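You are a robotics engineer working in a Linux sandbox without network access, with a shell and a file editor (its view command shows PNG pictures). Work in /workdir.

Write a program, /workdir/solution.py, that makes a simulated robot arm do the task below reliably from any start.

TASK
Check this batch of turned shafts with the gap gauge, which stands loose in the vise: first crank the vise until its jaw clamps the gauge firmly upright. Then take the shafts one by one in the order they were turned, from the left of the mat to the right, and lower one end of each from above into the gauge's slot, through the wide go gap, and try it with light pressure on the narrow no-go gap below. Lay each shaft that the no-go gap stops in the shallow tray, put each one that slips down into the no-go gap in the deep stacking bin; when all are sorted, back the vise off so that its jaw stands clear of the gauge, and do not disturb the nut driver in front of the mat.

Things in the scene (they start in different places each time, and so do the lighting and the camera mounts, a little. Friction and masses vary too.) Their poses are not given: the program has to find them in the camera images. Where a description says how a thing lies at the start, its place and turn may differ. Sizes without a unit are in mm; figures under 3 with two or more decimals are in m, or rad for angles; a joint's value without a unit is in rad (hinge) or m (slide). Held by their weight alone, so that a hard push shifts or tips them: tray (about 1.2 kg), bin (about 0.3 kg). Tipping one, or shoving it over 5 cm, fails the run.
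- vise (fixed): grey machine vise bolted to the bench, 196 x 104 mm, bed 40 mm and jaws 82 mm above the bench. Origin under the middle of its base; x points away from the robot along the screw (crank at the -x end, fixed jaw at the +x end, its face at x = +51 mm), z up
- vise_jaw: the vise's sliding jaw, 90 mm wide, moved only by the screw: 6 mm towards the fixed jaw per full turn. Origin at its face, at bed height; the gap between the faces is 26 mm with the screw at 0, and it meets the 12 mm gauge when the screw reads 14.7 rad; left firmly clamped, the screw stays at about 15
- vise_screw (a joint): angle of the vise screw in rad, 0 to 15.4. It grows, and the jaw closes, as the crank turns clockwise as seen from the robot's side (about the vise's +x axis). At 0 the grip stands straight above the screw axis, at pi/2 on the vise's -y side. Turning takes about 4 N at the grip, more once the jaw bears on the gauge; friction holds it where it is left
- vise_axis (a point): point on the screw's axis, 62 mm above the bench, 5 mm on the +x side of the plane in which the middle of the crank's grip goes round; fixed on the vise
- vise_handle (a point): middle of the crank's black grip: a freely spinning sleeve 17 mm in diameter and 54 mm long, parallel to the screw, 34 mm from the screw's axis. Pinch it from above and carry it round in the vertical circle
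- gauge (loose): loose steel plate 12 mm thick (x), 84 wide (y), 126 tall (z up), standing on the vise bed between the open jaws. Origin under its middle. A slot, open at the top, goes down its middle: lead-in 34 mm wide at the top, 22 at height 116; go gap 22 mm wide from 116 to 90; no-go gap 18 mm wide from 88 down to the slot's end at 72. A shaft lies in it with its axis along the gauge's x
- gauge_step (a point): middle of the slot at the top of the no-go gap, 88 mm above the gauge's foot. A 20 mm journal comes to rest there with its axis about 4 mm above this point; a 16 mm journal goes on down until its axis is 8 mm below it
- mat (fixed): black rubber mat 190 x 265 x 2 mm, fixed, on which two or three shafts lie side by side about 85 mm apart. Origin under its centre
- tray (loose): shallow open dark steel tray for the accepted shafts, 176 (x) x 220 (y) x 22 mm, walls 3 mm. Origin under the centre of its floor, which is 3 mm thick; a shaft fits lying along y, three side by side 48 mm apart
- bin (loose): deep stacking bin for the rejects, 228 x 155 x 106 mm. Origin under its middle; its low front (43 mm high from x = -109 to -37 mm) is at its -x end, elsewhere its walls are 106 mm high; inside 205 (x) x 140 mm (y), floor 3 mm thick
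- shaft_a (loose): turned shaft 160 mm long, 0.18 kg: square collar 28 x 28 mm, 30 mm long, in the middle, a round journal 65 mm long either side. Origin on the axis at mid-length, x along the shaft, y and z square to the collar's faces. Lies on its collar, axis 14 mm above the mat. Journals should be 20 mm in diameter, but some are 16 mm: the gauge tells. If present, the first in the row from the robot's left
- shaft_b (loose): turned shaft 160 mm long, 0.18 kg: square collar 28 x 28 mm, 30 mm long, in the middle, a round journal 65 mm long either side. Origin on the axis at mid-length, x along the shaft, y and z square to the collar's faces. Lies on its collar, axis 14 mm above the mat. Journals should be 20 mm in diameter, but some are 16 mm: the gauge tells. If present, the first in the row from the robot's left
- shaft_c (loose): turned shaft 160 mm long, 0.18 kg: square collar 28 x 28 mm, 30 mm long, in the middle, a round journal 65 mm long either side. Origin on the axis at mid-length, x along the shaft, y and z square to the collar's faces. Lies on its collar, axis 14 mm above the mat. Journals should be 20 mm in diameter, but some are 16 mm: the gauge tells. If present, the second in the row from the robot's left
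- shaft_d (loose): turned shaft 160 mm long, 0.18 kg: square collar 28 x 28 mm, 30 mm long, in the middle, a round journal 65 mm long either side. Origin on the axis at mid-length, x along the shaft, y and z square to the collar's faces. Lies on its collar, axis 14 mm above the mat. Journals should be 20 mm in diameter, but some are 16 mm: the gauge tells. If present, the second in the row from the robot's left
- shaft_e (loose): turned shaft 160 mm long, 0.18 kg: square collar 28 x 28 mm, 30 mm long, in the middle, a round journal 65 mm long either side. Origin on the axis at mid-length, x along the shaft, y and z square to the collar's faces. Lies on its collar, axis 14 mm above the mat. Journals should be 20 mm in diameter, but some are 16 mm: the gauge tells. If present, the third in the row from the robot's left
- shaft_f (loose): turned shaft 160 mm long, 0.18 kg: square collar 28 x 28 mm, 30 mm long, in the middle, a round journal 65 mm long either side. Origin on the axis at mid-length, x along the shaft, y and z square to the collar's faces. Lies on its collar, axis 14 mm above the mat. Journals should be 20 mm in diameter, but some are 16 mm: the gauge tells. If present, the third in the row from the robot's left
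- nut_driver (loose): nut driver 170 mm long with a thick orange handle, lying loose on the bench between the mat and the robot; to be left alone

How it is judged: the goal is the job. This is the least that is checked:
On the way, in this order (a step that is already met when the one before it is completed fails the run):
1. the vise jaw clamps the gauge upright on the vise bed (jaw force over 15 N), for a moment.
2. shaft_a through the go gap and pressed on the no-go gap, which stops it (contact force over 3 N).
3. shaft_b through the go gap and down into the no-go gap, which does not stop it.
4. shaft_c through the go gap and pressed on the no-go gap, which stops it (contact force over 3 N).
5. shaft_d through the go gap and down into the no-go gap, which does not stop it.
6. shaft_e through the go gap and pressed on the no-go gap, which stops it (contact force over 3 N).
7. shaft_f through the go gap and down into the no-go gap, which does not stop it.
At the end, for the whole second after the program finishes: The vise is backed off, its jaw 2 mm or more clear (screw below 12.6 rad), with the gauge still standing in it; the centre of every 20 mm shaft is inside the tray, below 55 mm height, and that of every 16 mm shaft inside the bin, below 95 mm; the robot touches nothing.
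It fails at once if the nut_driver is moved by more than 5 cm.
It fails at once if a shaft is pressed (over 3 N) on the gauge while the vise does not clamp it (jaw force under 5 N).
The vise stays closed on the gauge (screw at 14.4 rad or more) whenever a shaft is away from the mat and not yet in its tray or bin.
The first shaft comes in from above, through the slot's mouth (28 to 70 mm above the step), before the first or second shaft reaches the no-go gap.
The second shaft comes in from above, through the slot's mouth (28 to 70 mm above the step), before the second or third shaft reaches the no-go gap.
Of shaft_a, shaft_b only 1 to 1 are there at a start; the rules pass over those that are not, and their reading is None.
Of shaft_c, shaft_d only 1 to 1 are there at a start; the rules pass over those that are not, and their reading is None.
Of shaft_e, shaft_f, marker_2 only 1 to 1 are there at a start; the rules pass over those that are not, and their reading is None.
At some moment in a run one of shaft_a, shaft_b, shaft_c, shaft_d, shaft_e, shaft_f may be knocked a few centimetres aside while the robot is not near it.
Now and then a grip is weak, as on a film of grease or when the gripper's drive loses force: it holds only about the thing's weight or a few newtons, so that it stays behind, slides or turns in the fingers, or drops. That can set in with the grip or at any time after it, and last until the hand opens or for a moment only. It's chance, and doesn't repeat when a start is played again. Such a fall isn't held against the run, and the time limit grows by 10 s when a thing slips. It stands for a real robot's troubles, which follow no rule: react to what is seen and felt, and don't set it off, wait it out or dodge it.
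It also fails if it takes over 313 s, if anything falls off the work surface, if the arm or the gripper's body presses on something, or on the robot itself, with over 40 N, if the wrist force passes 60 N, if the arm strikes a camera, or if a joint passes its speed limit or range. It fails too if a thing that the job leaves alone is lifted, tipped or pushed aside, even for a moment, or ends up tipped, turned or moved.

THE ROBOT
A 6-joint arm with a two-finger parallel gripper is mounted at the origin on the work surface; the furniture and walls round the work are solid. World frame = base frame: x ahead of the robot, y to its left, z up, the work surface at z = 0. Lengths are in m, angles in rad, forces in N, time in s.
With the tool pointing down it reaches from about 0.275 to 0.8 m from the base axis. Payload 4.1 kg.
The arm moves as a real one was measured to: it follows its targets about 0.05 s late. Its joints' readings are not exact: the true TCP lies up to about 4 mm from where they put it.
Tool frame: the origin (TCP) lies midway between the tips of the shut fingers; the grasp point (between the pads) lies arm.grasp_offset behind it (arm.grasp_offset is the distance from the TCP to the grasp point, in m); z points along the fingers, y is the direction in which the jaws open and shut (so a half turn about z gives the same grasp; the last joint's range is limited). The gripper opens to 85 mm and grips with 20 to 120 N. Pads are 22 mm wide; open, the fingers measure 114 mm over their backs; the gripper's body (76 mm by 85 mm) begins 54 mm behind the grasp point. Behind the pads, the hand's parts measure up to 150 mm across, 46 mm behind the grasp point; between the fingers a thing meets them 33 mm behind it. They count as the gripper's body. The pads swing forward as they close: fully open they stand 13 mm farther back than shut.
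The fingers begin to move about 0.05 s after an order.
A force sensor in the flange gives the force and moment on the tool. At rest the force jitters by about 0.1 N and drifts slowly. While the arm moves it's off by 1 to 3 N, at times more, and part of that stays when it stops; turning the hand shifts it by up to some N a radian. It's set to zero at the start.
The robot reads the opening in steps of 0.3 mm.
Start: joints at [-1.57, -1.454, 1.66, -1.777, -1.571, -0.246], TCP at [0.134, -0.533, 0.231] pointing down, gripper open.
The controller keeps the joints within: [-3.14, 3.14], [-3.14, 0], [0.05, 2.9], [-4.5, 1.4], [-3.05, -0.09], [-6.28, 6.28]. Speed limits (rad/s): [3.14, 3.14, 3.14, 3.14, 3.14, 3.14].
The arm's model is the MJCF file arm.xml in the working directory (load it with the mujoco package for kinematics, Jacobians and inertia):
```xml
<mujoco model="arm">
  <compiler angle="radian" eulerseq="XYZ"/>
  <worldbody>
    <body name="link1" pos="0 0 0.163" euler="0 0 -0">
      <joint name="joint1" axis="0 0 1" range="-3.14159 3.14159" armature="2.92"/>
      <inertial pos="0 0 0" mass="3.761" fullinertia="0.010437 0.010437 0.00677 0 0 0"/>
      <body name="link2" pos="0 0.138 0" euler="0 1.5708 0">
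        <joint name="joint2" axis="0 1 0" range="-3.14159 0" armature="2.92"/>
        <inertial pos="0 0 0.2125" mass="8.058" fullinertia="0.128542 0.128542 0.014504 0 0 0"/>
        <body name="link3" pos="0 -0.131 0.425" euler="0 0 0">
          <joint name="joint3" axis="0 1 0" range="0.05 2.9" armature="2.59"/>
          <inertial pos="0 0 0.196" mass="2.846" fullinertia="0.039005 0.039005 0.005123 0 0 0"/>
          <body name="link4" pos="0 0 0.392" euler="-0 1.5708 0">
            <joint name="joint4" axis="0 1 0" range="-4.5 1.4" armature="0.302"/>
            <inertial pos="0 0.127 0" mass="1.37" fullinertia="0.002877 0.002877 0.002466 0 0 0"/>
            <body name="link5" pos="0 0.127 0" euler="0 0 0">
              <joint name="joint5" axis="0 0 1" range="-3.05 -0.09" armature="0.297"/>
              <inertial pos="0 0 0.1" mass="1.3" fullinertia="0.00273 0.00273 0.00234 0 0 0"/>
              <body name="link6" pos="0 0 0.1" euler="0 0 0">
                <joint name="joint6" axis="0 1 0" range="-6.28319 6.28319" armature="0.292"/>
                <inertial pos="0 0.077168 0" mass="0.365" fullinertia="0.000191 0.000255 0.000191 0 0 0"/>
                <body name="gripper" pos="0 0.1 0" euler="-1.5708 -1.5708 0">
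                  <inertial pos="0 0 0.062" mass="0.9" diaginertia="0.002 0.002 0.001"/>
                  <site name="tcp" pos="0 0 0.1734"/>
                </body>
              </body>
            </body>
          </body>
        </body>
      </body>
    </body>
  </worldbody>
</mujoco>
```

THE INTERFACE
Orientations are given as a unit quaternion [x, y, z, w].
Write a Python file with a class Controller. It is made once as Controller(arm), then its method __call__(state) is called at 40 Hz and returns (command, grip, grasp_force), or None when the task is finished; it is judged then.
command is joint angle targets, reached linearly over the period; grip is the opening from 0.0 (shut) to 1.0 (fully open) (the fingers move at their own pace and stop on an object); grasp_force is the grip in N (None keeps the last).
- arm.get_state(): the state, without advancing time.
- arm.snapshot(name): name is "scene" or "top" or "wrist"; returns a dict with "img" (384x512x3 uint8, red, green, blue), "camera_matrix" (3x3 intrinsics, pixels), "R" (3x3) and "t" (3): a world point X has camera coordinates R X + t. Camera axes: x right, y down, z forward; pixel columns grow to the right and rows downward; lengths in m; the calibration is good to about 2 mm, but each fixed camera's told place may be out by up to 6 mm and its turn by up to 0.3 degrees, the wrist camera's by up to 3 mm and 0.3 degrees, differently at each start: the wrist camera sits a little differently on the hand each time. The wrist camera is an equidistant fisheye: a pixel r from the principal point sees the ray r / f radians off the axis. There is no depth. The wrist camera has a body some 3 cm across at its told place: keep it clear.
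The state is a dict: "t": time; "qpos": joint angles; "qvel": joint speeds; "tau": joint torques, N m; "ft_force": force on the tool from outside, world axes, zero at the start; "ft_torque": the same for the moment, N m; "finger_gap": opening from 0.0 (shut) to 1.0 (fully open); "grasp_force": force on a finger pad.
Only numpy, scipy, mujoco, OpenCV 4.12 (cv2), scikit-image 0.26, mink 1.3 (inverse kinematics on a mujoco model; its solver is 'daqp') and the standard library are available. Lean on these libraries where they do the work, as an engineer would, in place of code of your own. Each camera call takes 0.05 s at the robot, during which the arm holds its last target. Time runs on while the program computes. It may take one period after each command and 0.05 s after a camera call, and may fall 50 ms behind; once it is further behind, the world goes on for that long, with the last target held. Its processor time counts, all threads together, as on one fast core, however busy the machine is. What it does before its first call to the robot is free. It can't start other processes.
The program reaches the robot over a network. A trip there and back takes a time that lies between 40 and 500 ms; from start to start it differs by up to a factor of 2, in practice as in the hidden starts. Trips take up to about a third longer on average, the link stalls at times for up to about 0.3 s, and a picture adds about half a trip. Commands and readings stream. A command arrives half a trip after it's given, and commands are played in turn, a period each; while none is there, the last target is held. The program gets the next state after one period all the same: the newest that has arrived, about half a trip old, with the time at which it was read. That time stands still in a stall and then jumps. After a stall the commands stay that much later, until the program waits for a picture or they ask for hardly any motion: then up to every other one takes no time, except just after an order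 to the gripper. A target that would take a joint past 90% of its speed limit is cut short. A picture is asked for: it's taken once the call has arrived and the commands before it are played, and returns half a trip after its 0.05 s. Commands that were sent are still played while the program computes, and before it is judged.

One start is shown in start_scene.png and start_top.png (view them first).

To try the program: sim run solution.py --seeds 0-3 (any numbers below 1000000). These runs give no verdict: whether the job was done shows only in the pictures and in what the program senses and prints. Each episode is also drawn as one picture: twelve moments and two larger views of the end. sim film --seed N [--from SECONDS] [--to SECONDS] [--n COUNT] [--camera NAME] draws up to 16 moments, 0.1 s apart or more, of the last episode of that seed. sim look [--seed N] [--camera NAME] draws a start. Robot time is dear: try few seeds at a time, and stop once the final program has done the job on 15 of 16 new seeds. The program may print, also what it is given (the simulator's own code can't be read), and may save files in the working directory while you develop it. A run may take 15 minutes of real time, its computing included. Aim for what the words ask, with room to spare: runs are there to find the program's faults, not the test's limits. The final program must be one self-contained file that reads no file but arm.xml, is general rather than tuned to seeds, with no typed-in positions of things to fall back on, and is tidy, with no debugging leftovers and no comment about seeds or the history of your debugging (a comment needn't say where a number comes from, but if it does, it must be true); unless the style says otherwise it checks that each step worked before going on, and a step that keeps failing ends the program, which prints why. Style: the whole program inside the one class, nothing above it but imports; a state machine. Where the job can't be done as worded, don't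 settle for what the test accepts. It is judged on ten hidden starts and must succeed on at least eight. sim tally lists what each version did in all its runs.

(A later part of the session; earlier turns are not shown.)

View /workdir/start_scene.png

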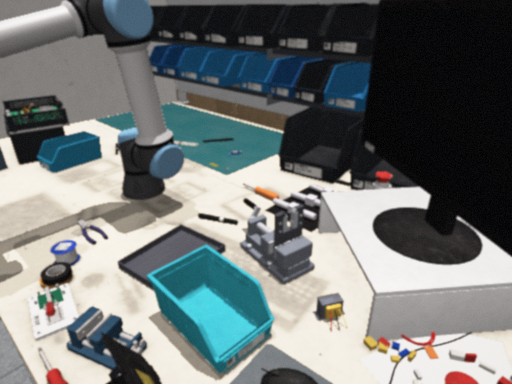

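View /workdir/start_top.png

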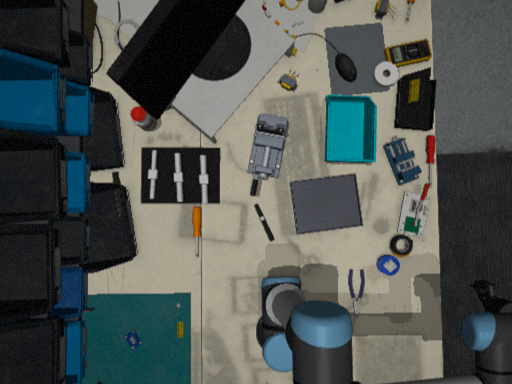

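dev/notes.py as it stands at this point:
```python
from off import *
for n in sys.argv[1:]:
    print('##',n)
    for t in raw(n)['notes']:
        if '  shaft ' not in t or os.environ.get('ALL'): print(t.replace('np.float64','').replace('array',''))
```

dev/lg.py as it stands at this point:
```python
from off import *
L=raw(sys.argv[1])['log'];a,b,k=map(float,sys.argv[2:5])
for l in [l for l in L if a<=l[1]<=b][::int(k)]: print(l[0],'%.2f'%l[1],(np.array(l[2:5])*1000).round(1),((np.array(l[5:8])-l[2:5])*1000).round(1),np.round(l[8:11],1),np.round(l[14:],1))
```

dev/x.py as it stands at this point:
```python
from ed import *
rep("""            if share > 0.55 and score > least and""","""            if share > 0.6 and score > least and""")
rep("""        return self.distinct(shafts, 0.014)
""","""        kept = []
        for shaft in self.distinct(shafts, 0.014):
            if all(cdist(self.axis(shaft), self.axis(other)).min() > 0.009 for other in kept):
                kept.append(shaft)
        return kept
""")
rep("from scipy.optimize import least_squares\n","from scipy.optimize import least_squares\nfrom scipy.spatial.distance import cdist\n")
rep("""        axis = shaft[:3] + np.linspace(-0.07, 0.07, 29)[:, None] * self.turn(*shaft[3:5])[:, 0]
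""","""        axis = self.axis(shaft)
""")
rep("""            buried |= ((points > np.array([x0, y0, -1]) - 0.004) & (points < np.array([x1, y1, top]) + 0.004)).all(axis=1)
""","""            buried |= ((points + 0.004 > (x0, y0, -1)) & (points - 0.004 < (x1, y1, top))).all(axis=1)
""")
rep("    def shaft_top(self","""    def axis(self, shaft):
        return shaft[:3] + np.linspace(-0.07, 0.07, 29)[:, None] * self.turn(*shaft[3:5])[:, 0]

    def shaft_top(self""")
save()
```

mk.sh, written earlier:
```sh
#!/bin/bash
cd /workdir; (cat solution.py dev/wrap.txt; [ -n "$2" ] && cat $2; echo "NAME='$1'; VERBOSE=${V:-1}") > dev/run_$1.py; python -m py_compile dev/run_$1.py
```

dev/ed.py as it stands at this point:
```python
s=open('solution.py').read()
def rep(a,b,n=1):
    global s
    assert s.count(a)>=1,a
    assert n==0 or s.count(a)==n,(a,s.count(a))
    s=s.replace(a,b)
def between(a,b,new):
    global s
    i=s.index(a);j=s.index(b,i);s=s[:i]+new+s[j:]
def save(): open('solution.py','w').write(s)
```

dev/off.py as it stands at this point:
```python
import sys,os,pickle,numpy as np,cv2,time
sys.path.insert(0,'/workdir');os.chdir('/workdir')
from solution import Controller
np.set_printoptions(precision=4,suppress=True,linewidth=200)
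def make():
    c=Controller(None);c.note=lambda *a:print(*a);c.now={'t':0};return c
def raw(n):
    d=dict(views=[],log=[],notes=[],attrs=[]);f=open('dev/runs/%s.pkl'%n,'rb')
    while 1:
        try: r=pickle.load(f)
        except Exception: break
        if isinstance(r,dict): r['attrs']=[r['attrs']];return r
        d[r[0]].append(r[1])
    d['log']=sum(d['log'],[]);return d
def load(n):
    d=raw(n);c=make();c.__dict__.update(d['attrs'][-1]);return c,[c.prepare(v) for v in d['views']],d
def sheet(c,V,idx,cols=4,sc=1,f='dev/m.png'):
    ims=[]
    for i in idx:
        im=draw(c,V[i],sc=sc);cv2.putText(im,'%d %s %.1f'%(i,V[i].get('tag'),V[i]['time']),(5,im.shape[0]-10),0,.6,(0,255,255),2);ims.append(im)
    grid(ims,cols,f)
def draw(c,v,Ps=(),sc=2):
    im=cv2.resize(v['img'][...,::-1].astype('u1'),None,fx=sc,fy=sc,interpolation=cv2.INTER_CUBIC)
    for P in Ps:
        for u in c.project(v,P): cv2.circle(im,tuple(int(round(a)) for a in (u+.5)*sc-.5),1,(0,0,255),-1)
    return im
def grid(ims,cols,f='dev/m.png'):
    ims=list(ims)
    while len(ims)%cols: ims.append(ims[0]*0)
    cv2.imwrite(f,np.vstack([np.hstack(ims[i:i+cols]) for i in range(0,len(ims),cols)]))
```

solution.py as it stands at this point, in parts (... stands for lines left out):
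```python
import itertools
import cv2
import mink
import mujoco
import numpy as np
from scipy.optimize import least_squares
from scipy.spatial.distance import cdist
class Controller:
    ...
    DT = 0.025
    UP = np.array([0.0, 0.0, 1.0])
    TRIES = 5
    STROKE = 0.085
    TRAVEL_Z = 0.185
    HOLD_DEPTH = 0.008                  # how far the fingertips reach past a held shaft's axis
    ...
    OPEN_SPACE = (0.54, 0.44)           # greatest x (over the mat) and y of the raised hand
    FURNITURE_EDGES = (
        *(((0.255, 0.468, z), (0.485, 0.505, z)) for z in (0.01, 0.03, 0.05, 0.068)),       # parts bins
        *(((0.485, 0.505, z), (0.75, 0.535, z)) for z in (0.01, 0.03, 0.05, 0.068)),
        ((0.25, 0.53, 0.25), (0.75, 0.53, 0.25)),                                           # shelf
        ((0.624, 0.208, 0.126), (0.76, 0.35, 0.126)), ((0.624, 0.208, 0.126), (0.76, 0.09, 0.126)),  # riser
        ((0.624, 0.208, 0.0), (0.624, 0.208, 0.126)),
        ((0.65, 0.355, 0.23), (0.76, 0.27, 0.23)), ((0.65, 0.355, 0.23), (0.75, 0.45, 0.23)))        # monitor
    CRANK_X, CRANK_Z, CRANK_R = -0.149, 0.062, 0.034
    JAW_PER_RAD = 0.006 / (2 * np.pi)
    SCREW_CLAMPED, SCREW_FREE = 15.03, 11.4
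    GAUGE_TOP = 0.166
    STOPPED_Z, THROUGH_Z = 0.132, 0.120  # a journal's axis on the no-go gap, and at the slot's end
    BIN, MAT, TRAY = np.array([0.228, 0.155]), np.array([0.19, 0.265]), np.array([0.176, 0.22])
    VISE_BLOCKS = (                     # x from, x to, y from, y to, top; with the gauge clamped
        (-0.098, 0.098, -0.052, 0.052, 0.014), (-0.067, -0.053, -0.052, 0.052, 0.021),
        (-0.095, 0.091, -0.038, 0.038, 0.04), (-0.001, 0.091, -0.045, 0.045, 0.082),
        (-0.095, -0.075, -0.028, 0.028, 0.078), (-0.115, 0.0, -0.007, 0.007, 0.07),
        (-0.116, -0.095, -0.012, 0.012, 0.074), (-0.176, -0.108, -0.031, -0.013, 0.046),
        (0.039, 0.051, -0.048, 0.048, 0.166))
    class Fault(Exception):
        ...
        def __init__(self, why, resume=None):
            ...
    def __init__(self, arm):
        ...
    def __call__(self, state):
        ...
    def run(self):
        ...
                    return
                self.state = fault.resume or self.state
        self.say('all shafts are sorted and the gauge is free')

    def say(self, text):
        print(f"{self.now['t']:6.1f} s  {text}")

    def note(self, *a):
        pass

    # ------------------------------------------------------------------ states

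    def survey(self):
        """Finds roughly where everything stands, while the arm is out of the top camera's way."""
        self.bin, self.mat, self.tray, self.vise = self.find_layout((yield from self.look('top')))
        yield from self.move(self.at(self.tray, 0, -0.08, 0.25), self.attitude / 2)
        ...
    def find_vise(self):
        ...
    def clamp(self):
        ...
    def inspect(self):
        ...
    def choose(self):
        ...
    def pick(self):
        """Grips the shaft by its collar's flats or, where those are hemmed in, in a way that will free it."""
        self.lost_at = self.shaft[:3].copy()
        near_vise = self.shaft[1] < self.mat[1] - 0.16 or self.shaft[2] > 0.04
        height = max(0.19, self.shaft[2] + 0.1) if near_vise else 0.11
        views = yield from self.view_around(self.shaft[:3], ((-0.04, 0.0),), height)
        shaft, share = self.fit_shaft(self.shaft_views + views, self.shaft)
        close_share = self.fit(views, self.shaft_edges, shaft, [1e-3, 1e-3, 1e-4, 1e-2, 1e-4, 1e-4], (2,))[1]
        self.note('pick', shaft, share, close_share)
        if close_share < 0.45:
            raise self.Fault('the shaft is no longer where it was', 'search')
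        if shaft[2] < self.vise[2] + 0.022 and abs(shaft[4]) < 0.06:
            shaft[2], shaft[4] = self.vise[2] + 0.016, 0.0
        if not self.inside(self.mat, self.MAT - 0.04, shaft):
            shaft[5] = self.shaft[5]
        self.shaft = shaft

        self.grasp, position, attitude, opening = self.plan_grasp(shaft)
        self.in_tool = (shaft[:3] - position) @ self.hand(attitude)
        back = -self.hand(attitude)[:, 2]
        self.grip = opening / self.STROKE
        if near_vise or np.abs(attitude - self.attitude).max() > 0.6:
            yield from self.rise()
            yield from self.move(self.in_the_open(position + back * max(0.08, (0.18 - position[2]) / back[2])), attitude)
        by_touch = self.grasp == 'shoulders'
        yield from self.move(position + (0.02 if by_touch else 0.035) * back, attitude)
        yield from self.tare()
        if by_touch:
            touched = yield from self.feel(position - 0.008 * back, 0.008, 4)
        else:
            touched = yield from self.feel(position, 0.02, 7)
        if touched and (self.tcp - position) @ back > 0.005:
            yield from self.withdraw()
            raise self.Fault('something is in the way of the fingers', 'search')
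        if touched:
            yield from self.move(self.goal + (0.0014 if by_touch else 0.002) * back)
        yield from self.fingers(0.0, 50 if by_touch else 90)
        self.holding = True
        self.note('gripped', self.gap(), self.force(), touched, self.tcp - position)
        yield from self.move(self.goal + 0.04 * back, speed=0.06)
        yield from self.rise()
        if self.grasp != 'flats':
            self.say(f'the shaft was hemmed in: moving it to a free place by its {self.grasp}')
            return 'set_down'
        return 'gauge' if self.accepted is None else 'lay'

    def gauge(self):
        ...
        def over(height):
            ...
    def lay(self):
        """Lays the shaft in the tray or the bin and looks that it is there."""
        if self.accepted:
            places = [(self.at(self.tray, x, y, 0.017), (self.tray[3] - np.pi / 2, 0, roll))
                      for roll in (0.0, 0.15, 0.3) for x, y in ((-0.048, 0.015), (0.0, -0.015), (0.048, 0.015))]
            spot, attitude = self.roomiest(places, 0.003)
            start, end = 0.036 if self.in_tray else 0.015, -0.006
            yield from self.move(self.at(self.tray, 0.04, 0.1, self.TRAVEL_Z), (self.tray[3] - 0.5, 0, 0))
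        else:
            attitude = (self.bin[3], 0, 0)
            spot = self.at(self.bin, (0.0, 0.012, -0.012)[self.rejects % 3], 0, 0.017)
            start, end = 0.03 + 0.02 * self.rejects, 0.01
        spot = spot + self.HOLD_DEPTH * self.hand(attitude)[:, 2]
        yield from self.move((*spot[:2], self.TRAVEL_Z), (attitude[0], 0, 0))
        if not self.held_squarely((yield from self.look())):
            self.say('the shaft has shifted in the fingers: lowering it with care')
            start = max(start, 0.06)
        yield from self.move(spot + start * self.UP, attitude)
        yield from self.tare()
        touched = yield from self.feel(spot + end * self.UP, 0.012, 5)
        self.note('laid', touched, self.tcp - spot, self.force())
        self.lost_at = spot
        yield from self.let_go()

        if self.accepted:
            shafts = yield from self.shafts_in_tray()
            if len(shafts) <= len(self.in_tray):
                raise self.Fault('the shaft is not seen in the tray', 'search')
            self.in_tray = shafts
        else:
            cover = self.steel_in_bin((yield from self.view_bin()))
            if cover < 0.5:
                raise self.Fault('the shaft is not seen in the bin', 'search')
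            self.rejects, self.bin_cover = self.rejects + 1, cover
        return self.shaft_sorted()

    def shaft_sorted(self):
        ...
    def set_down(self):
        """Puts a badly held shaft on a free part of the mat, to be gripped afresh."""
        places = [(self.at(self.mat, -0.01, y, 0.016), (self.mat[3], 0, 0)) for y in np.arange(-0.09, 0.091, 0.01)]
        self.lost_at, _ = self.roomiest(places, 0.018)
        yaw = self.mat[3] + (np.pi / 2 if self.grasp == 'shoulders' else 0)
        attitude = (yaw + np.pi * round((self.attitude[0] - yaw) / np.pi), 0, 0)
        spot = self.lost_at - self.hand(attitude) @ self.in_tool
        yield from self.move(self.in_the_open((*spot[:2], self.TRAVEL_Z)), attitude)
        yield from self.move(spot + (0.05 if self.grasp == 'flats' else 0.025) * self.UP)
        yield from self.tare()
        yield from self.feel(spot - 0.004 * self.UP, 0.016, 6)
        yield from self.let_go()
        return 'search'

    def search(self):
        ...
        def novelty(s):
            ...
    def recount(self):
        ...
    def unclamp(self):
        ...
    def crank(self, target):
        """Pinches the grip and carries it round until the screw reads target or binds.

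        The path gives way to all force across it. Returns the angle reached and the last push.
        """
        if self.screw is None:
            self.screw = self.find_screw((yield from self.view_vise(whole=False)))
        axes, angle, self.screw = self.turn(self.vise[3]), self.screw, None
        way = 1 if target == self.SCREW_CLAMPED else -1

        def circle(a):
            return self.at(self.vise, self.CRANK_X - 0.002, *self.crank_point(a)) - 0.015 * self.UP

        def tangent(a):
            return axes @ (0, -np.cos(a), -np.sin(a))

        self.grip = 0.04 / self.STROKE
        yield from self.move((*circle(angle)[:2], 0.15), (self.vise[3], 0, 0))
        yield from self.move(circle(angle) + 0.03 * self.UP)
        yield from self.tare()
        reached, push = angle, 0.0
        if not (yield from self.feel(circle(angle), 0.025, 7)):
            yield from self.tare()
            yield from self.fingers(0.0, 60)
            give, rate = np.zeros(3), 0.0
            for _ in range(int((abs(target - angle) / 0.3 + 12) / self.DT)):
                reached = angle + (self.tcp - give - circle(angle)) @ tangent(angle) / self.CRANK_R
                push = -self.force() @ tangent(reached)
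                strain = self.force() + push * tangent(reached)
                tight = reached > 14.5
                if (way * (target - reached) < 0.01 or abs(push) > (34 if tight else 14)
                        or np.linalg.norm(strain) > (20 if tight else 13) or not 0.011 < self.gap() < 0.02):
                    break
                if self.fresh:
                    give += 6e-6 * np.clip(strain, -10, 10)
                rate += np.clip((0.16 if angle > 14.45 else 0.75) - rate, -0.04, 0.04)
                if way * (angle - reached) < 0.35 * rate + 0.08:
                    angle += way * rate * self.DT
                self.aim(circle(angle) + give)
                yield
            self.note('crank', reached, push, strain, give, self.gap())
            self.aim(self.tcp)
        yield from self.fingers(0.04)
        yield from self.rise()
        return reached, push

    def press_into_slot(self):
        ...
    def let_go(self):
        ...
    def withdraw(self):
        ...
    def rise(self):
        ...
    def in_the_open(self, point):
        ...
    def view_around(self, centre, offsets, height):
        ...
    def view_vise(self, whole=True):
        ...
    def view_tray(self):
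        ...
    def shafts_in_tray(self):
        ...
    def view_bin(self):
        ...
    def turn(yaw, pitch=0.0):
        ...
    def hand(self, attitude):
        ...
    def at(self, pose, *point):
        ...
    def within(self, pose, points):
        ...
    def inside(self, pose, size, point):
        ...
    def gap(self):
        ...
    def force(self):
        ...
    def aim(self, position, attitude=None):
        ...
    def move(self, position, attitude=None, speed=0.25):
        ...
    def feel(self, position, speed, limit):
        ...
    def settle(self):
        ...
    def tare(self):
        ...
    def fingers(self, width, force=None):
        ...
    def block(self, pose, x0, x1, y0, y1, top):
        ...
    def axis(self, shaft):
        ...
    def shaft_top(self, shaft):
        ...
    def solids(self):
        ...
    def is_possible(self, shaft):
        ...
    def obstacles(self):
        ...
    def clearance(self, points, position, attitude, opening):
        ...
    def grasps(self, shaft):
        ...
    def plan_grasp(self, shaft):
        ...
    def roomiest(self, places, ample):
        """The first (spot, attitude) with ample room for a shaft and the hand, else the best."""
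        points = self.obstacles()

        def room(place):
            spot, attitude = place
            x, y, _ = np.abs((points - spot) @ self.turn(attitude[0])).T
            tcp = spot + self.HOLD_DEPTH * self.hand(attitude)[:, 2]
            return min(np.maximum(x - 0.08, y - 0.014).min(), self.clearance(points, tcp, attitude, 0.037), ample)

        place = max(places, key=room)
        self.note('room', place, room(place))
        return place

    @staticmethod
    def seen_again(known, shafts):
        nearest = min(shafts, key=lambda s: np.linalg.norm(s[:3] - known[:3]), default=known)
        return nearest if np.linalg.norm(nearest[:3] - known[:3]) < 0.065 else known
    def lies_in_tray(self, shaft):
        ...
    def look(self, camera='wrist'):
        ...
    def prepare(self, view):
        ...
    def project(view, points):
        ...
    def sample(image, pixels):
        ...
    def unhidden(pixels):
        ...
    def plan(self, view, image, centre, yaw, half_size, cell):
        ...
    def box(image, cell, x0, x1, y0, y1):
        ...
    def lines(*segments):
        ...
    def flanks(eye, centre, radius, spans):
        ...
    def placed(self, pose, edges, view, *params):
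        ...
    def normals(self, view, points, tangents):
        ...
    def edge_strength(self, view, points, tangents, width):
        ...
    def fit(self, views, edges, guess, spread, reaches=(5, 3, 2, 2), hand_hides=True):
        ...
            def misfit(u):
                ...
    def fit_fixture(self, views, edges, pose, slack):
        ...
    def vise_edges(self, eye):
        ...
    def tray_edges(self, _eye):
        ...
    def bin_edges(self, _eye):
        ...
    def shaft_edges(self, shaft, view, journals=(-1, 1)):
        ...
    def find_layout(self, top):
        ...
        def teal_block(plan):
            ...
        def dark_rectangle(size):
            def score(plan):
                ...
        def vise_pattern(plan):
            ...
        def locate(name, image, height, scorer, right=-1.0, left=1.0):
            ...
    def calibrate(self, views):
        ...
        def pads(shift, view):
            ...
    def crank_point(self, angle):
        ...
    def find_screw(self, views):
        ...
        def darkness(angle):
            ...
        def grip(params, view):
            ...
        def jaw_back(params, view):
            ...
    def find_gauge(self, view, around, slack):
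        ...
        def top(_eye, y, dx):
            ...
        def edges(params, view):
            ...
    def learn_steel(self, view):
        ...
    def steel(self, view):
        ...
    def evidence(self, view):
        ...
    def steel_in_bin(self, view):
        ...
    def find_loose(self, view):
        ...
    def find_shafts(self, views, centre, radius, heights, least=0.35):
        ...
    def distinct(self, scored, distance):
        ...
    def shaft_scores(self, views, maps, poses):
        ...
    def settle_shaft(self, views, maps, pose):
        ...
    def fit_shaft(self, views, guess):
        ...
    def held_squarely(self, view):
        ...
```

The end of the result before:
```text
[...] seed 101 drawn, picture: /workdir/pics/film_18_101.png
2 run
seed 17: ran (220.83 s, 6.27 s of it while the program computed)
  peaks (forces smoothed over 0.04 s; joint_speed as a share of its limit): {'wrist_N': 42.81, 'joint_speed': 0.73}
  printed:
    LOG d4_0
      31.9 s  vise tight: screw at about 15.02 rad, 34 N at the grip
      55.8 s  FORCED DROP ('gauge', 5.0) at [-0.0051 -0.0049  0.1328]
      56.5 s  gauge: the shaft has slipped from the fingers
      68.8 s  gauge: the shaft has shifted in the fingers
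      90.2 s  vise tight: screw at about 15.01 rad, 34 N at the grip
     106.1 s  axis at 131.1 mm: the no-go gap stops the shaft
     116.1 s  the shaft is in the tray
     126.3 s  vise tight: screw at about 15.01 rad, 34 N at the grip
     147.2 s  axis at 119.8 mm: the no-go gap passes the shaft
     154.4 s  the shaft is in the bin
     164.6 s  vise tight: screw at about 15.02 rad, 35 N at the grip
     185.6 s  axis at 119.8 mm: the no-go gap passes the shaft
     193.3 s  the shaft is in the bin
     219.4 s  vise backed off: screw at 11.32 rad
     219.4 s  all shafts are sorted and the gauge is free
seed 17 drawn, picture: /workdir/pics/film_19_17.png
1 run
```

```bash
cd /workdir && python dev/notes.py r2_0 | cut -c1-220; python dev/notes.py r2_1 | grep -E "crank|press|gripped|laid"; python dev/notes.py d4_0 | sed -n 10,45p | cut -c1-220
```

View /workdir/pics/film_18_101.png

```text
## r2_0
   0.2 [0] layout [ 0.6733 -0.2141  0.      0.1047] [0.533 0.324 0.    0.   ] [ 0.4295 -0.2399  0.     -0.1047] [0.6221 0.0345 0.     0.1571]
   7.4 [3] camera [ 0.0018 -0.0002 -0.0002] 0.8276
   7.4 [3] vise [0.6218 0.0292 0.0017 0.1058] 0.802
   7.4 [3] screw 2.3598 1.7458 1.0
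  31.7 [3] crank 15.0201 33.5274 [-1.2819 -0.7502 -0.7431] [-0.0019  0.0009  0.0005] 0.0151
  32.9 [3] == vise tight: screw at about 15.02 rad, 34 N at the grip
  36.2 [6] screw 14.9449 14.4351 1.0
  36.2 [6] gauge 0.009 -0.0007 0.9091
  37.8 [7] bin [ 0.6766 -0.2185  0.0037  0.1035] 1.0
  40.3 [9] tray [ 0.43   -0.2448  0.001  -0.1023] 0.98
  45.4 [12] pick [ 0.477   0.3916  0.0165 -0.093   0.0018  0.0101] 0.896 0.9239
  45.4 [12] grasp (0.004, 0.004, ('flats', ([0.477 , 0.3916, 0.0097]), ([-0.093,  0.   ,  0.   ]), 0.046))
  48.7 [12] gripped 0.026 [-0.5227 -0.3875  3.9651] False [0.0002 0.0001 0.0003]
  52.1 [13] held [0.0002 0.0004 0.0005] [ 0.0063 -0.0115 -0.    ] 0.9483 0.0268
  52.1 [13] gauge 0.0087 -0.0004 0.8864
  62.4 [13] pressed True 0.1172 [-2.2649 -0.3386  7.2111] -0.0003
  63.7 [13] == gauge: the reading does not fit the look of the journal: trying it again
  63.7 [13] room (([0.523 , 0.394 , 0.0177]), ((0.0), 0, 0)) 0.018
  74.9 [17] pick [0.5386 0.3953 0.0188 0.0082 0.003  0.0102] 0.9837 0.9891
  74.9 [17] grasp (0.004, 0.004, ('flats', ([0.5386, 0.3953, 0.0097]), ([0.0082, 0.    , 0.    ]), 0.046))
  78.3 [17] gripped 0.026 [-0.5345 -0.3392  3.7591] False [0.0002 0.0001 0.0003]
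  81.6 [18] held [-0.0006  0.0003  0.0007] [ 0.0084 -0.0054 -0.    ] 0.8448 0.026
  81.6 [18] gauge 0.0087 -0.0004 0.8864
  87.9 [18] pressed True 0.131 [-1.6976 -1.0866  7.4762] -0.0004
  89.1 [18] == axis at 131.0 mm: the no-go gap stops the shaft
  89.1 [18] room (([ 0.3838, -0.225 ,  0.0187]), ((-1.6730782641480961), 0, 0.0)) 0.003
  91.6 [19] held [-0.0003  0.0005  0.0004] [ 0.0016 -0.0528  0.    ] 0.8793 0.026
  94.5 [19] laid True [ 0.0002 -0.0001 -0.0002] [ 0.1761  0.9003 -0.1506]
  98.8 [21] tray [ 0.4299 -0.2449  0.0012 -0.1023] 0.99
  98.8 [21] == the shaft is in the tray
 101.5 [23] screw 14.7866 14.0981 1.0
 107.7 [23] crank 15.0219 32.8905 [-1.4608 -0.8519 -0.8463] [-0.0017  0.0007  0.0007] 0.0151
 109.0 [23] == vise tight: screw at about 15.02 rad, 33 N at the grip
 113.1 [26] pick [ 0.5357  0.3168  0.0179 -0.0128  0.009   0.0102] 0.9384 0.9674
 113.1 [26] grasp (0.004, 0.004, ('flats', ([0.5357, 0.3168, 0.0097]), ([-0.0128,  0.    ,  0.    ]), 0.046))
 116.4 [26] gripped 0.026 [-1.0354 -0.8947  3.6624] False [0.0002 0.     0.0003]
 119.5 [27] held [-0.0006  0.0004  0.0007] [ 0.0083 -0.0067 -0.    ] 0.8103 0.026
 119.5 [27] gauge 0.0087 -0.0004 0.9091
 125.6 [27] pressed True 0.1313 [-1.3362 -0.707   7.3163] -0.0003
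 126.9 [27] == axis at 131.3 mm: the no-go gap stops the shaft
 126.9 [27] room (([ 0.4792, -0.2349,  0.0187]), ((-1.6730625009135285), 0, 0.0)) 0.003
 129.3 [28] held [-0.0005  0.0001  0.0002] [ 0.0096 -0.0266 -0.    ] 0.8793 0.026
 133.8 [28] laid True [-0.      0.      0.0002] [-0.3242  0.6381  0.1641]
 138.2 [30] tray [ 0.4299 -0.2449  0.0012 -0.103 ] 0.99
 138.2 [30] == the shaft is in the tray
 140.9 [32] screw 14.8333 14.1035 1.0
 146.6 [32] crank 15.0203 32.416 [-2.0309 -0.7156 -0.6052] [-0.0016  0.0007  0.0007] 0.0151
 147.9 [32] == vise tight: screw at about 15.02 rad, 32 N at the grip
 152.2 [35] pick [ 0.5268  0.24    0.0184 -0.0049 -0.0028  0.0082] 0.9239 0.9783
 152.2 [35] grasp (0.004, 0.004, ('flats', ([0.5268, 0.24  , 0.0097]), ([-0.0049,  0.    ,  0.    ]), 0.046))
 155.4 [35] gripped 0.026 [-1.6195 -0.7192  5.6768] False [ 0.0002 -0.      0.0003]
 158.3 [36] held [-0.0009  0.0005  0.0003] [ 0.0033 -0.0089 -0.    ] 0.8966 0.026
 158.3 [36] gauge 0.0088 -0.0004 0.8864
 167.4 [36] pressed True 0.1198 [-1.347  -0.0893  8.0232] -0.0001
 168.7 [36] == axis at 119.8 mm: the no-go gap passes the shaft
 170.2 [37] held [-0.0007  0.0002  0.0002] [ 0.0024 -0.008  -0.    ] 0.6552 0.026
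 173.2 [37] laid False [-0.0001  0.0001  0.0104] [-0.1887  0.2799  0.1773]
 175.8 [38] bin [ 0.6767 -0.2183  0.0039  0.1062] 1.0
 175.8 [38] cover 1.0062
 175.8 [38] == the shaft is in the bin
 183.3 [42] tray [ 0.4299 -0.245   0.0011 -0.1022] 1.0
 186.0 [44] screw 14.8167 14.1158 1.0
 196.6 [44] crank 11.397 -3.1468 [0.5183 0.3114 0.1082] [ 0.0002  0.0013 -0.0001] 0.0151
 201.4 [47] screw 11.2825 10.5303 0.9881
 201.4 [47] gauge 0.0089 -0.0004 0.9545
 201.4 [47] == vise backed off: screw at 11.28 rad
 201.4 [47] == all shafts are sorted and the gauge is free
  28.9 [3] crank 15.0212 33.0825 [-1.9892 -0.688  -0.6567] [-0.0023  0.001   0.0022] 0.0148
  47.1 [12] gripped 0.026 [-0.7654 -0.4432  3.7753] False [0.0002 0.0001 0.0004]
  57.0 [13] pressed True 0.1308 [-2.3539  0.5043  8.1439] -0.0
  63.7 [14] laid True [ 0.      0.     -0.0003] [-0.5606  0.0077 -0.2585]
  77.3 [18] crank 15.0214 31.5456 [-1.6751 -0.7732 -0.789 ] [-0.0016  0.0007  0.0007] 0.0151
  86.7 [21] gripped 0.026 [-0.5537 -0.965   4.1666] False [0.0002 0.     0.0003]
  99.3 [22] pressed True 0.1194 [-1.2271 -0.2612  8.2904] -0.0001
 105.2 [23] laid False [-0.0001  0.0001  0.0104] [ 0.2455 -0.2233 -0.1998]
 128.9 [30] crank 11.4027 -3.1544 [ 0.174  -0.2586 -0.1168] [ 0.0001  0.0017 -0.0007] 0.0151
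  37.3 [7] bin [ 0.6565 -0.1124  0.0036 -0.0098] 1.0
  40.1 [9] tray [ 0.3999 -0.2154  0.0011  0.0445] 0.945
  45.5 [12] pick [ 0.5192  0.3904  0.0184 -0.1702 -0.0057  0.0101] 0.9928 1.0
  45.5 [12] grasp (0.004, 0.004, ('flats', ([0.5192, 0.3904, 0.0104]), ([-0.1702,  0.    ,  0.    ]), 0.046))
  49.3 [12] gripped 0.026 [-1.4451 -1.6014  4.5629] False [0.0002 0.     0.0003]
  52.5 [13] held [0.0009 0.001  0.0018] [-0.0126  0.0316  0.    ] 0.7586 0.026
  52.5 [13] gauge -0.0049 -0.0004 0.8636
  55.8 [13] == FORCED DROP ('gauge', 5.0) at [-0.0051 -0.0049  0.1328]
  56.5 [13] == gauge: the shaft has slipped from the fingers
  63.0 [17] pick [ 0.5751  0.106   0.1188 -0.1151 -0.3172  0.0099] 0.7147 0.7065
  63.0 [17] grasp (0.004, 0.004, ('flats', ([0.5776, 0.1057, 0.1112]), ([-0.1151, -0.3172,  0.    ]), 0.046))
  66.7 [17] gripped 0.0339 [-10.2524   0.2947  10.6414] False [0.     0.     0.0005]
  68.8 [18] held [0.0009 0.0003 0.0014] [ 0.0004  0.038  -0.    ] 0.6207 0.0339
  68.8 [18] == gauge: the shaft has shifted in the fingers
  68.8 [18] room (([0.5042, 0.3853, 0.0184]), ((-0.05235987755982989), 0, 0)) 0.018
  83.0 [23] screw 14.7876 14.7504 1.0
  88.9 [23] crank 15.0101 34.4293 [-1.9945  0.7549  0.5502] [-0.0015  0.0012  0.0008] 0.0151
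  90.2 [23] == vise tight: screw at about 15.01 rad, 34 N at the grip
  91.9 [24] pick [ 0.504   0.3976  0.019  -0.0609 -0.0124  0.0101] 0.9755 0.9674
  91.9 [24] grasp (0.004, 0.004, ('flats', ([0.504 , 0.3976, 0.0104]), ([-0.0609,  0.    ,  0.    ]), 0.046))
  95.6 [24] gripped 0.026 [-0.7853 -1.6363  4.3634] False [0.0002 0.     0.0003]
  98.8 [25] held [0.0008 0.0005 0.0025] [-0.0035  0.0363 -0.    ] 0.6379 0.026
  98.8 [25] gauge -0.005 -0.0005 0.8636
 104.9 [25] pressed True 0.1311 [-2.3207  0.7288  7.4613] 0.0001
 106.1 [25] == axis at 131.1 mm: the no-go gap stops the shaft
 106.1 [25] room (([ 0.3513, -0.2026,  0.0194]), ((-1.5262940538562206), 0, 0.0)) 0.003
 108.7 [26] held [-0.0009  0.0004 -0.0004] [-0.0015 -0.036   0.    ] 0.8793 0.026
 111.7 [26] laid True [ 0.     -0.     -0.0001] [-0.3266  0.1878 -0.426 ]
 116.1 [28] tray [ 0.3997 -0.2153  0.001   0.0446] 0.9845
 116.1 [28] == the shaft is in the tray
 119.2 [30] screw 14.8308 14.7344 1.0
 125.0 [30] crank 15.0118 34.0883 [-2.0675  0.5634  0.3128] [-0.0015  0.0011  0.0008] 0.0151
 126.3 [30] == vise tight: screw at about 15.01 rad, 34 N at the grip
 130.4 [33] pick [ 0.4518  0.3165  0.0185 -0.1867 -0.0061  0.0077] 0.8913 0.9783
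 130.4 [33] grasp (0.004, 0.004, ('flats', ([0.4518, 0.3165, 0.0104]), ([-0.1867,  0.    ,  0.    ]), 0.046))
 133.8 [33] gripped 0.026 [-2.4958 -1.1909  6.3101] False [0.0001 0.0001 0.0003]
```

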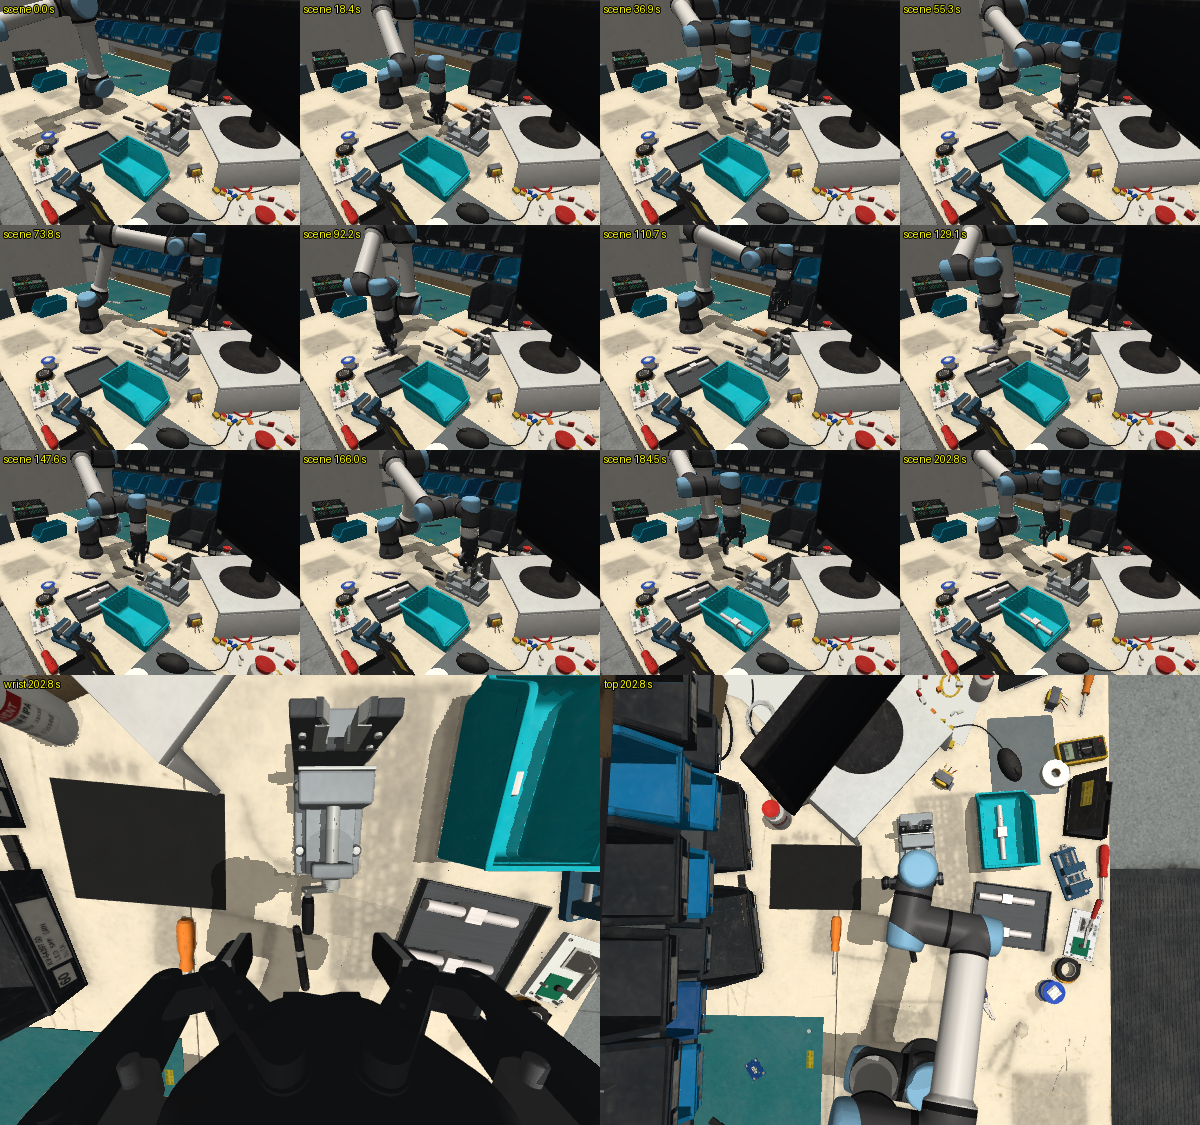

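```bash
cd /workdir && cat > dev/b.py <<'E'
from off import *
for n in sys.argv[1:]:
    L=raw(n)['log']; A=np.array([l[1:] for l in L]); F=np.linalg.norm(A[:,7:10],axis=1)
    i=F.argmax(); print(n,L[i][0],A[i,0],F[i])
    for j in range(i-24,i+30,3): print('%.2f'%A[j,0],(A[j,1:4]-A[i,1:4])*1000,(A[j,4:7]-A[i,1:4])*1000,A[j,7:10].round(1),A[j,13:].round(1))
E
python dev/b.py r2_1 d4_0; python dev/lg.py r2_0 55 63.5 0.4
```

```text
r2_1 lay 63.5917 50.77188640084488
62.99 [-1.365   1.0921  5.6322] [-1.2608  0.9959  3.1529] [-0.6  0.  -0.3] [26.  90.3]
63.06 [-1.3664  1.0935  4.8333] [-1.2608  0.9959  2.2529] [-0.3  0.2 -0. ] [26.  90.3]
63.13 [-1.3652  1.0923  3.9317] [-1.2608  0.9959  1.3529] [-0.1  0.5  0.2] [26.  90.3]
63.22 [-1.3668  1.0939  2.9315] [-1.2608  0.9959  0.4529] [-0.2  0.3 -0.3] [26.  90.3]
63.29 [-1.3662  1.0934  2.0314] [-1.2608  0.9959 -0.4471] [-0.1 -0.2 -0. ] [26.  90.4]
63.37 [-1.3678  1.0948  1.1323] [-1.2608  0.9959 -1.3471] [-0.5 -0.2 -0.1] [26.  90.4]
63.44 [-1.3068  1.0373  0.3021] [-1.3068  1.0373  0.3021] [-1.3  0.8 13. ] [26.  92.2]
63.52 [-0.6294  0.4927  0.156 ] [-1.3068  1.0373  0.3021] [-4.1  3.9 32.4] [26.  94.6]
63.59 [0. 0. 0.] [-1.3068  1.0373  0.3021] [-5.6  6.5 50. ] [26. 97.]
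63.66 [-0.6129  0.488   0.5748] [-1.3068  1.0373  0.3021] [-0.9 -0.1  0.5] [26.  90.3]
63.74 [-1.2895  1.0465  0.4082] [-1.3068  1.0373  0.3021] [-0.9 -0.1  2.7] [26.  90.7]
63.82 [-1.2496  1.0051  0.4006] [-1.3068  1.0373  0.3021] [-1.3  0.7  4.5] [26. 91.]
63.89 [-1.2409  0.995   0.3963] [-1.3068  1.0373  0.3021] [-1.2  0.4  4.6] [26. 91.]
63.97 [-1.3105  1.0517  0.3121] [-1.3068  1.0373  0.3021] [-0.9 -0.2  2.2] [32.  0.]
64.03 [-1.3066  1.0371  0.306 ] [-1.3068  1.0373  1.6739] [-0.5  0.1  2.1] [37.  0.]
64.12 [-1.3057  1.0407  0.3013] [-1.3068  1.0373  7.8467] [-0.4 -0.   2.1] [37.  0.]
64.19 [-1.3176  1.052   0.3185] [-1.3068  1.0373 16.9825] [-0.5 -0.2  1.8] [37.  0.]
64.27 [-1.499   1.1912  2.1587] [-1.3068  1.0373 26.859 ] [-0.4 -0.   0.8] [37.  0.]
d4_0 lay 111.5667 50.7175571597432
110.97 [-1.1253  1.0438  5.6773] [-1.0588  0.9691  3.3635] [-0.   0.  -0.3] [26.  89.2]
111.04 [-1.1292  1.0484  4.8759] [-1.0588  0.9691  2.4635] [-0.4  0.3 -0.2] [26.  89.2]
111.12 [-1.1275  1.0463  3.9787] [-1.0588  0.9691  1.5635] [-0.   0.5 -0.2] [26.  89.2]
111.20 [-1.1262  1.0448  2.979 ] [-1.0588  0.9691  0.6635] [0.1 0.6 0. ] [26.  89.2]
111.28 [-1.1262  1.0449  2.0788] [-1.0588  0.9691 -0.2365] [0.2 0.4 0. ] [26.  89.2]
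111.35 [-1.1269  1.0507  1.175 ] [-1.0588  0.9691 -1.1365] [ 0.2  0.5 -0.2] [26.  89.2]
111.42 [-1.1274  1.0463  0.3792] [-1.1274  1.0463  0.3792] [-1.4  1.4  6.9] [26.  90.3]
111.50 [-0.5066  0.4593  0.1402] [-1.1274  1.0463  0.3792] [-3.5  6.1 33.1] [26.  93.6]
111.57 [0. 0. 0.] [-1.1274  1.0463  0.3792] [-5.4  9.1 49.6] [26.  95.9]
111.64 [-0.7884  0.7461  0.6291] [-1.1274  1.0463  0.3792] [-0.3  0.5 -0.5] [26.  89.2]
111.72 [-1.1165  1.0548  0.4566] [-1.1274  1.0463  0.3792] [ 0.1 -0.  -0.5] [26.  89.2]
111.80 [-1.1277  1.0587  0.4023] [-1.1274  1.0463  0.3792] [-0.4  0.5  1.7] [26.  89.5]
111.87 [-1.1186  1.0531  0.4015] [-1.1274  1.0463  0.3792] [-0.1  0.2 -0.2] [26.6 62.7]
111.95 [-1.1275  1.0515  0.378 ] [-1.1274  1.0463  0.7358] [-0.1  0.1  1.1] [36.7  0. ]
112.03 [-1.123   1.0462  0.3822] [-1.1274  1.0463  5.4272] [-0.1  0.2  1.1] [37.  0.]
112.10 [-1.124   1.0473  0.3856] [-1.1274  1.0463 13.8223] [-0.1  0.1  0.7] [37.  0.]
112.17 [-1.2867  1.2082  1.8054] [-1.1274  1.0463 23.6988] [0.2 0.5 0.5] [37.  0.]
112.25 [-1.3435  1.255   7.7243] [-1.1274  1.0463 32.8346] [-0.1  0.1 -0.1] [37.  0.]
Traceback (most recent call last):
  File "/workdir/dev/lg.py", line 3, in <module>
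    for l in [l for l in L if a<=l[1]<=b][::int(k)]: print(l[0],'%.2f'%l[1],(np.array(l[2:5])*1000).round(1),((np.array(l[5:8])-l[2:5])*1000).round(1),np.round(l[8:11],1),np.round(l[14:],1))
             ~~~~~~~~~~~~~~~~~~~~~~~~~~~~^^^^^^^^^^
ValueError: slice step cannot be zero
```

```bash
cd /workdir && cp solution.py dev/master.py && sed -i "s#'solution.py'#'dev/master.py'#g" dev/ed.py && sed -i "s#cat solution.py#cat dev/master.py#" dev/mk.sh && sed -i "s#from solution import#from master import#" dev/off.py
cat > dev/x.py <<'E'
from ed import *
rep("(0.02 if by_touch else 0.035) * back","(0.02 if by_touch else 0.03) * back")
rep("self.feel(position - 0.008 * back, 0.008, 4)","self.feel(position - 0.008 * back, 0.007, 4)")
rep("self.feel(position, 0.02, 7)","self.feel(position, 0.01, 7)")
rep("self.feel(spot + end * self.UP, 0.012, 5)","self.feel(spot + end * self.UP, 0.007, 5)")
rep("0.036 if self.in_tray else 0.015, -0.006","0.032 if self.in_tray else 0.012, -0.006")
rep("start, end = 0.03 + 0.02 * self.rejects, 0.01","start, end = 0.02 + 0.022 * self.rejects, 0.01")
rep("self.feel(spot - 0.004 * self.UP, 0.016, 6)","self.feel(spot - 0.004 * self.UP, 0.009, 6)")
rep("(0.05 if self.grasp == 'flats' else 0.025)","(0.04 if self.grasp == 'flats' else 0.025)")
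rep("self.feel(circle(angle), 0.025, 7)","self.feel(circle(angle), 0.018, 7)")
save()
E
PYTHONPATH=dev python dev/x.py
cat > dev/strip.py <<'E'
import re
s=open('dev/master.py').read()
s=s.replace("    def note(self, *a):\n        pass\n\n","")
s=re.sub(r"(?m)^ *self\.note\(.*\n","",s)
for a,b in (("touched = yield from self.feel(spot + end","yield from self.feel(spot + end"),
            ("shaft, share = self.fit_shaft(self.shaft_views","shaft, _ = self.fit_shaft(self.shaft_views"),
            ("        place = max(places, key=room)\n        return place\n","        return max(places, key=room)\n")):
    assert s.count(a)==1,a
    s=s.replace(a,b)
open('solution.py','w').write(s)
E
python dev/strip.py; python -m pyflakes solution.py; awk 'length>120{print FNR": "length}' solution.py
V=0 dev/mk.sh r3;V=0 dev/mk.sh r4; (sim run dev/run_r3.py --seeds 102-104 > dev/o1 2>&1 &  sim run dev/run_r4.py --seeds 105-107 > dev/o2 2>&1; wait); cat dev/o1 dev/o2 | grep -v -E "vise tight|is in the|drawn"
```

```text
207: 121
323: 122
664: 122
1062: 121
seed 102: ran (188.32 s, 4.97 s of it while the program computed)
  peaks (forces smoothed over 0.04 s; joint_speed as a share of its limit): {'wrist_N': 34.97, 'joint_speed': 0.52}
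  printed:
    LOG r3_0
      59.7 s  axis at 119.6 mm: the no-go gap passes the shaft
      99.0 s  axis at 121.6 mm: the no-go gap passes the shaft
     126.8 s  pick: the shaft has slipped from the fingers
     148.7 s  axis at 131.5 mm: the no-go gap stops the shaft
     186.9 s  vise backed off: screw at 11.22 rad
     186.9 s  all shafts are sorted and the gauge is free
seed 103: ran (203.08 s, 5.33 s of it while the program computed)
  peaks (forces smoothed over 0.04 s; joint_speed as a share of its limit): {'wrist_N': 53.25, 'joint_speed': 0.52}
  printed:
    LOG r3_1
      62.0 s  axis at 119.8 mm: the no-go gap passes the shaft
      94.0 s  the shaft was hemmed in: moving it to a free place by its shoulders
     122.5 s  axis at 131.5 mm: the no-go gap stops the shaft
     166.9 s  axis at 120.0 mm: the no-go gap passes the shaft
     201.6 s  vise backed off: screw at 11.29 rad
     201.6 s  all shafts are sorted and the gauge is free
seed 104: ran (134.92 s, 3.77 s of it while the program computed)
  peaks (forces smoothed over 0.04 s; joint_speed as a share of its limit): {'wrist_N': 35.69, 'joint_speed': 0.52}
  printed:
    LOG r3_2
      60.7 s  axis at 131.7 mm: the no-go gap stops the shaft
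     102.3 s  axis at 119.9 mm: the no-go gap passes the shaft
     133.5 s  vise backed off: screw at 11.29 rad
     133.5 s  all shafts are sorted and the gauge is free
3 run
seed 105: ran (194.23 s, 5.31 s of it while the program computed)
  peaks (forces smoothed over 0.04 s; joint_speed as a share of its limit): {'wrist_N': 35.09, 'joint_speed': 0.52}
  printed:
    LOG r4_1
      52.0 s  pick: the shaft has slipped from the fingers
      77.8 s  axis at 119.7 mm: the no-go gap passes the shaft
     115.6 s  axis at 131.3 mm: the no-go gap stops the shaft
     159.1 s  axis at 119.9 mm: the no-go gap passes the shaft
     192.8 s  vise backed off: screw at 11.35 rad
     192.8 s  all shafts are sorted and the gauge is free
seed 106: ran (240.27 s, 8.56 s of it while the program computed)
  peaks (forces smoothed over 0.04 s; joint_speed as a share of its limit): {'wrist_N': 37.14, 'joint_speed': 0.52}
  printed:
    LOG r4_2
      43.8 s  pick: the shaft is no longer where it was
      58.4 s  gauge: the shaft has shifted in the fingers
      77.4 s  pick: the shaft has slipped from the fingers
     101.0 s  pick: the shaft has slipped from the fingers
     125.9 s  axis at 119.5 mm: the no-go gap passes the shaft
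     162.5 s  axis at 131.1 mm: the no-go gap stops the shaft
     205.2 s  axis at 119.8 mm: the no-go gap passes the shaft
     238.8 s  vise backed off: screw at 11.40 rad
     238.8 s  all shafts are sorted and the gauge is free
seed 107: ran (140.84 s, 3.32 s of it while the program computed)
  peaks (forces smoothed over 0.04 s; joint_speed as a share of its limit): {'wrist_N': 34.69, 'joint_speed': 0.38}
  printed:
    LOG r4_0
      66.5 s  axis at 119.5 mm: the no-go gap passes the shaft
     106.8 s  axis at 119.7 mm: the no-go gap passes the shaft
     139.4 s  vise backed off: screw at 11.31 rad
     139.4 s  all shafts are sorted and the gauge is free
3 run
```

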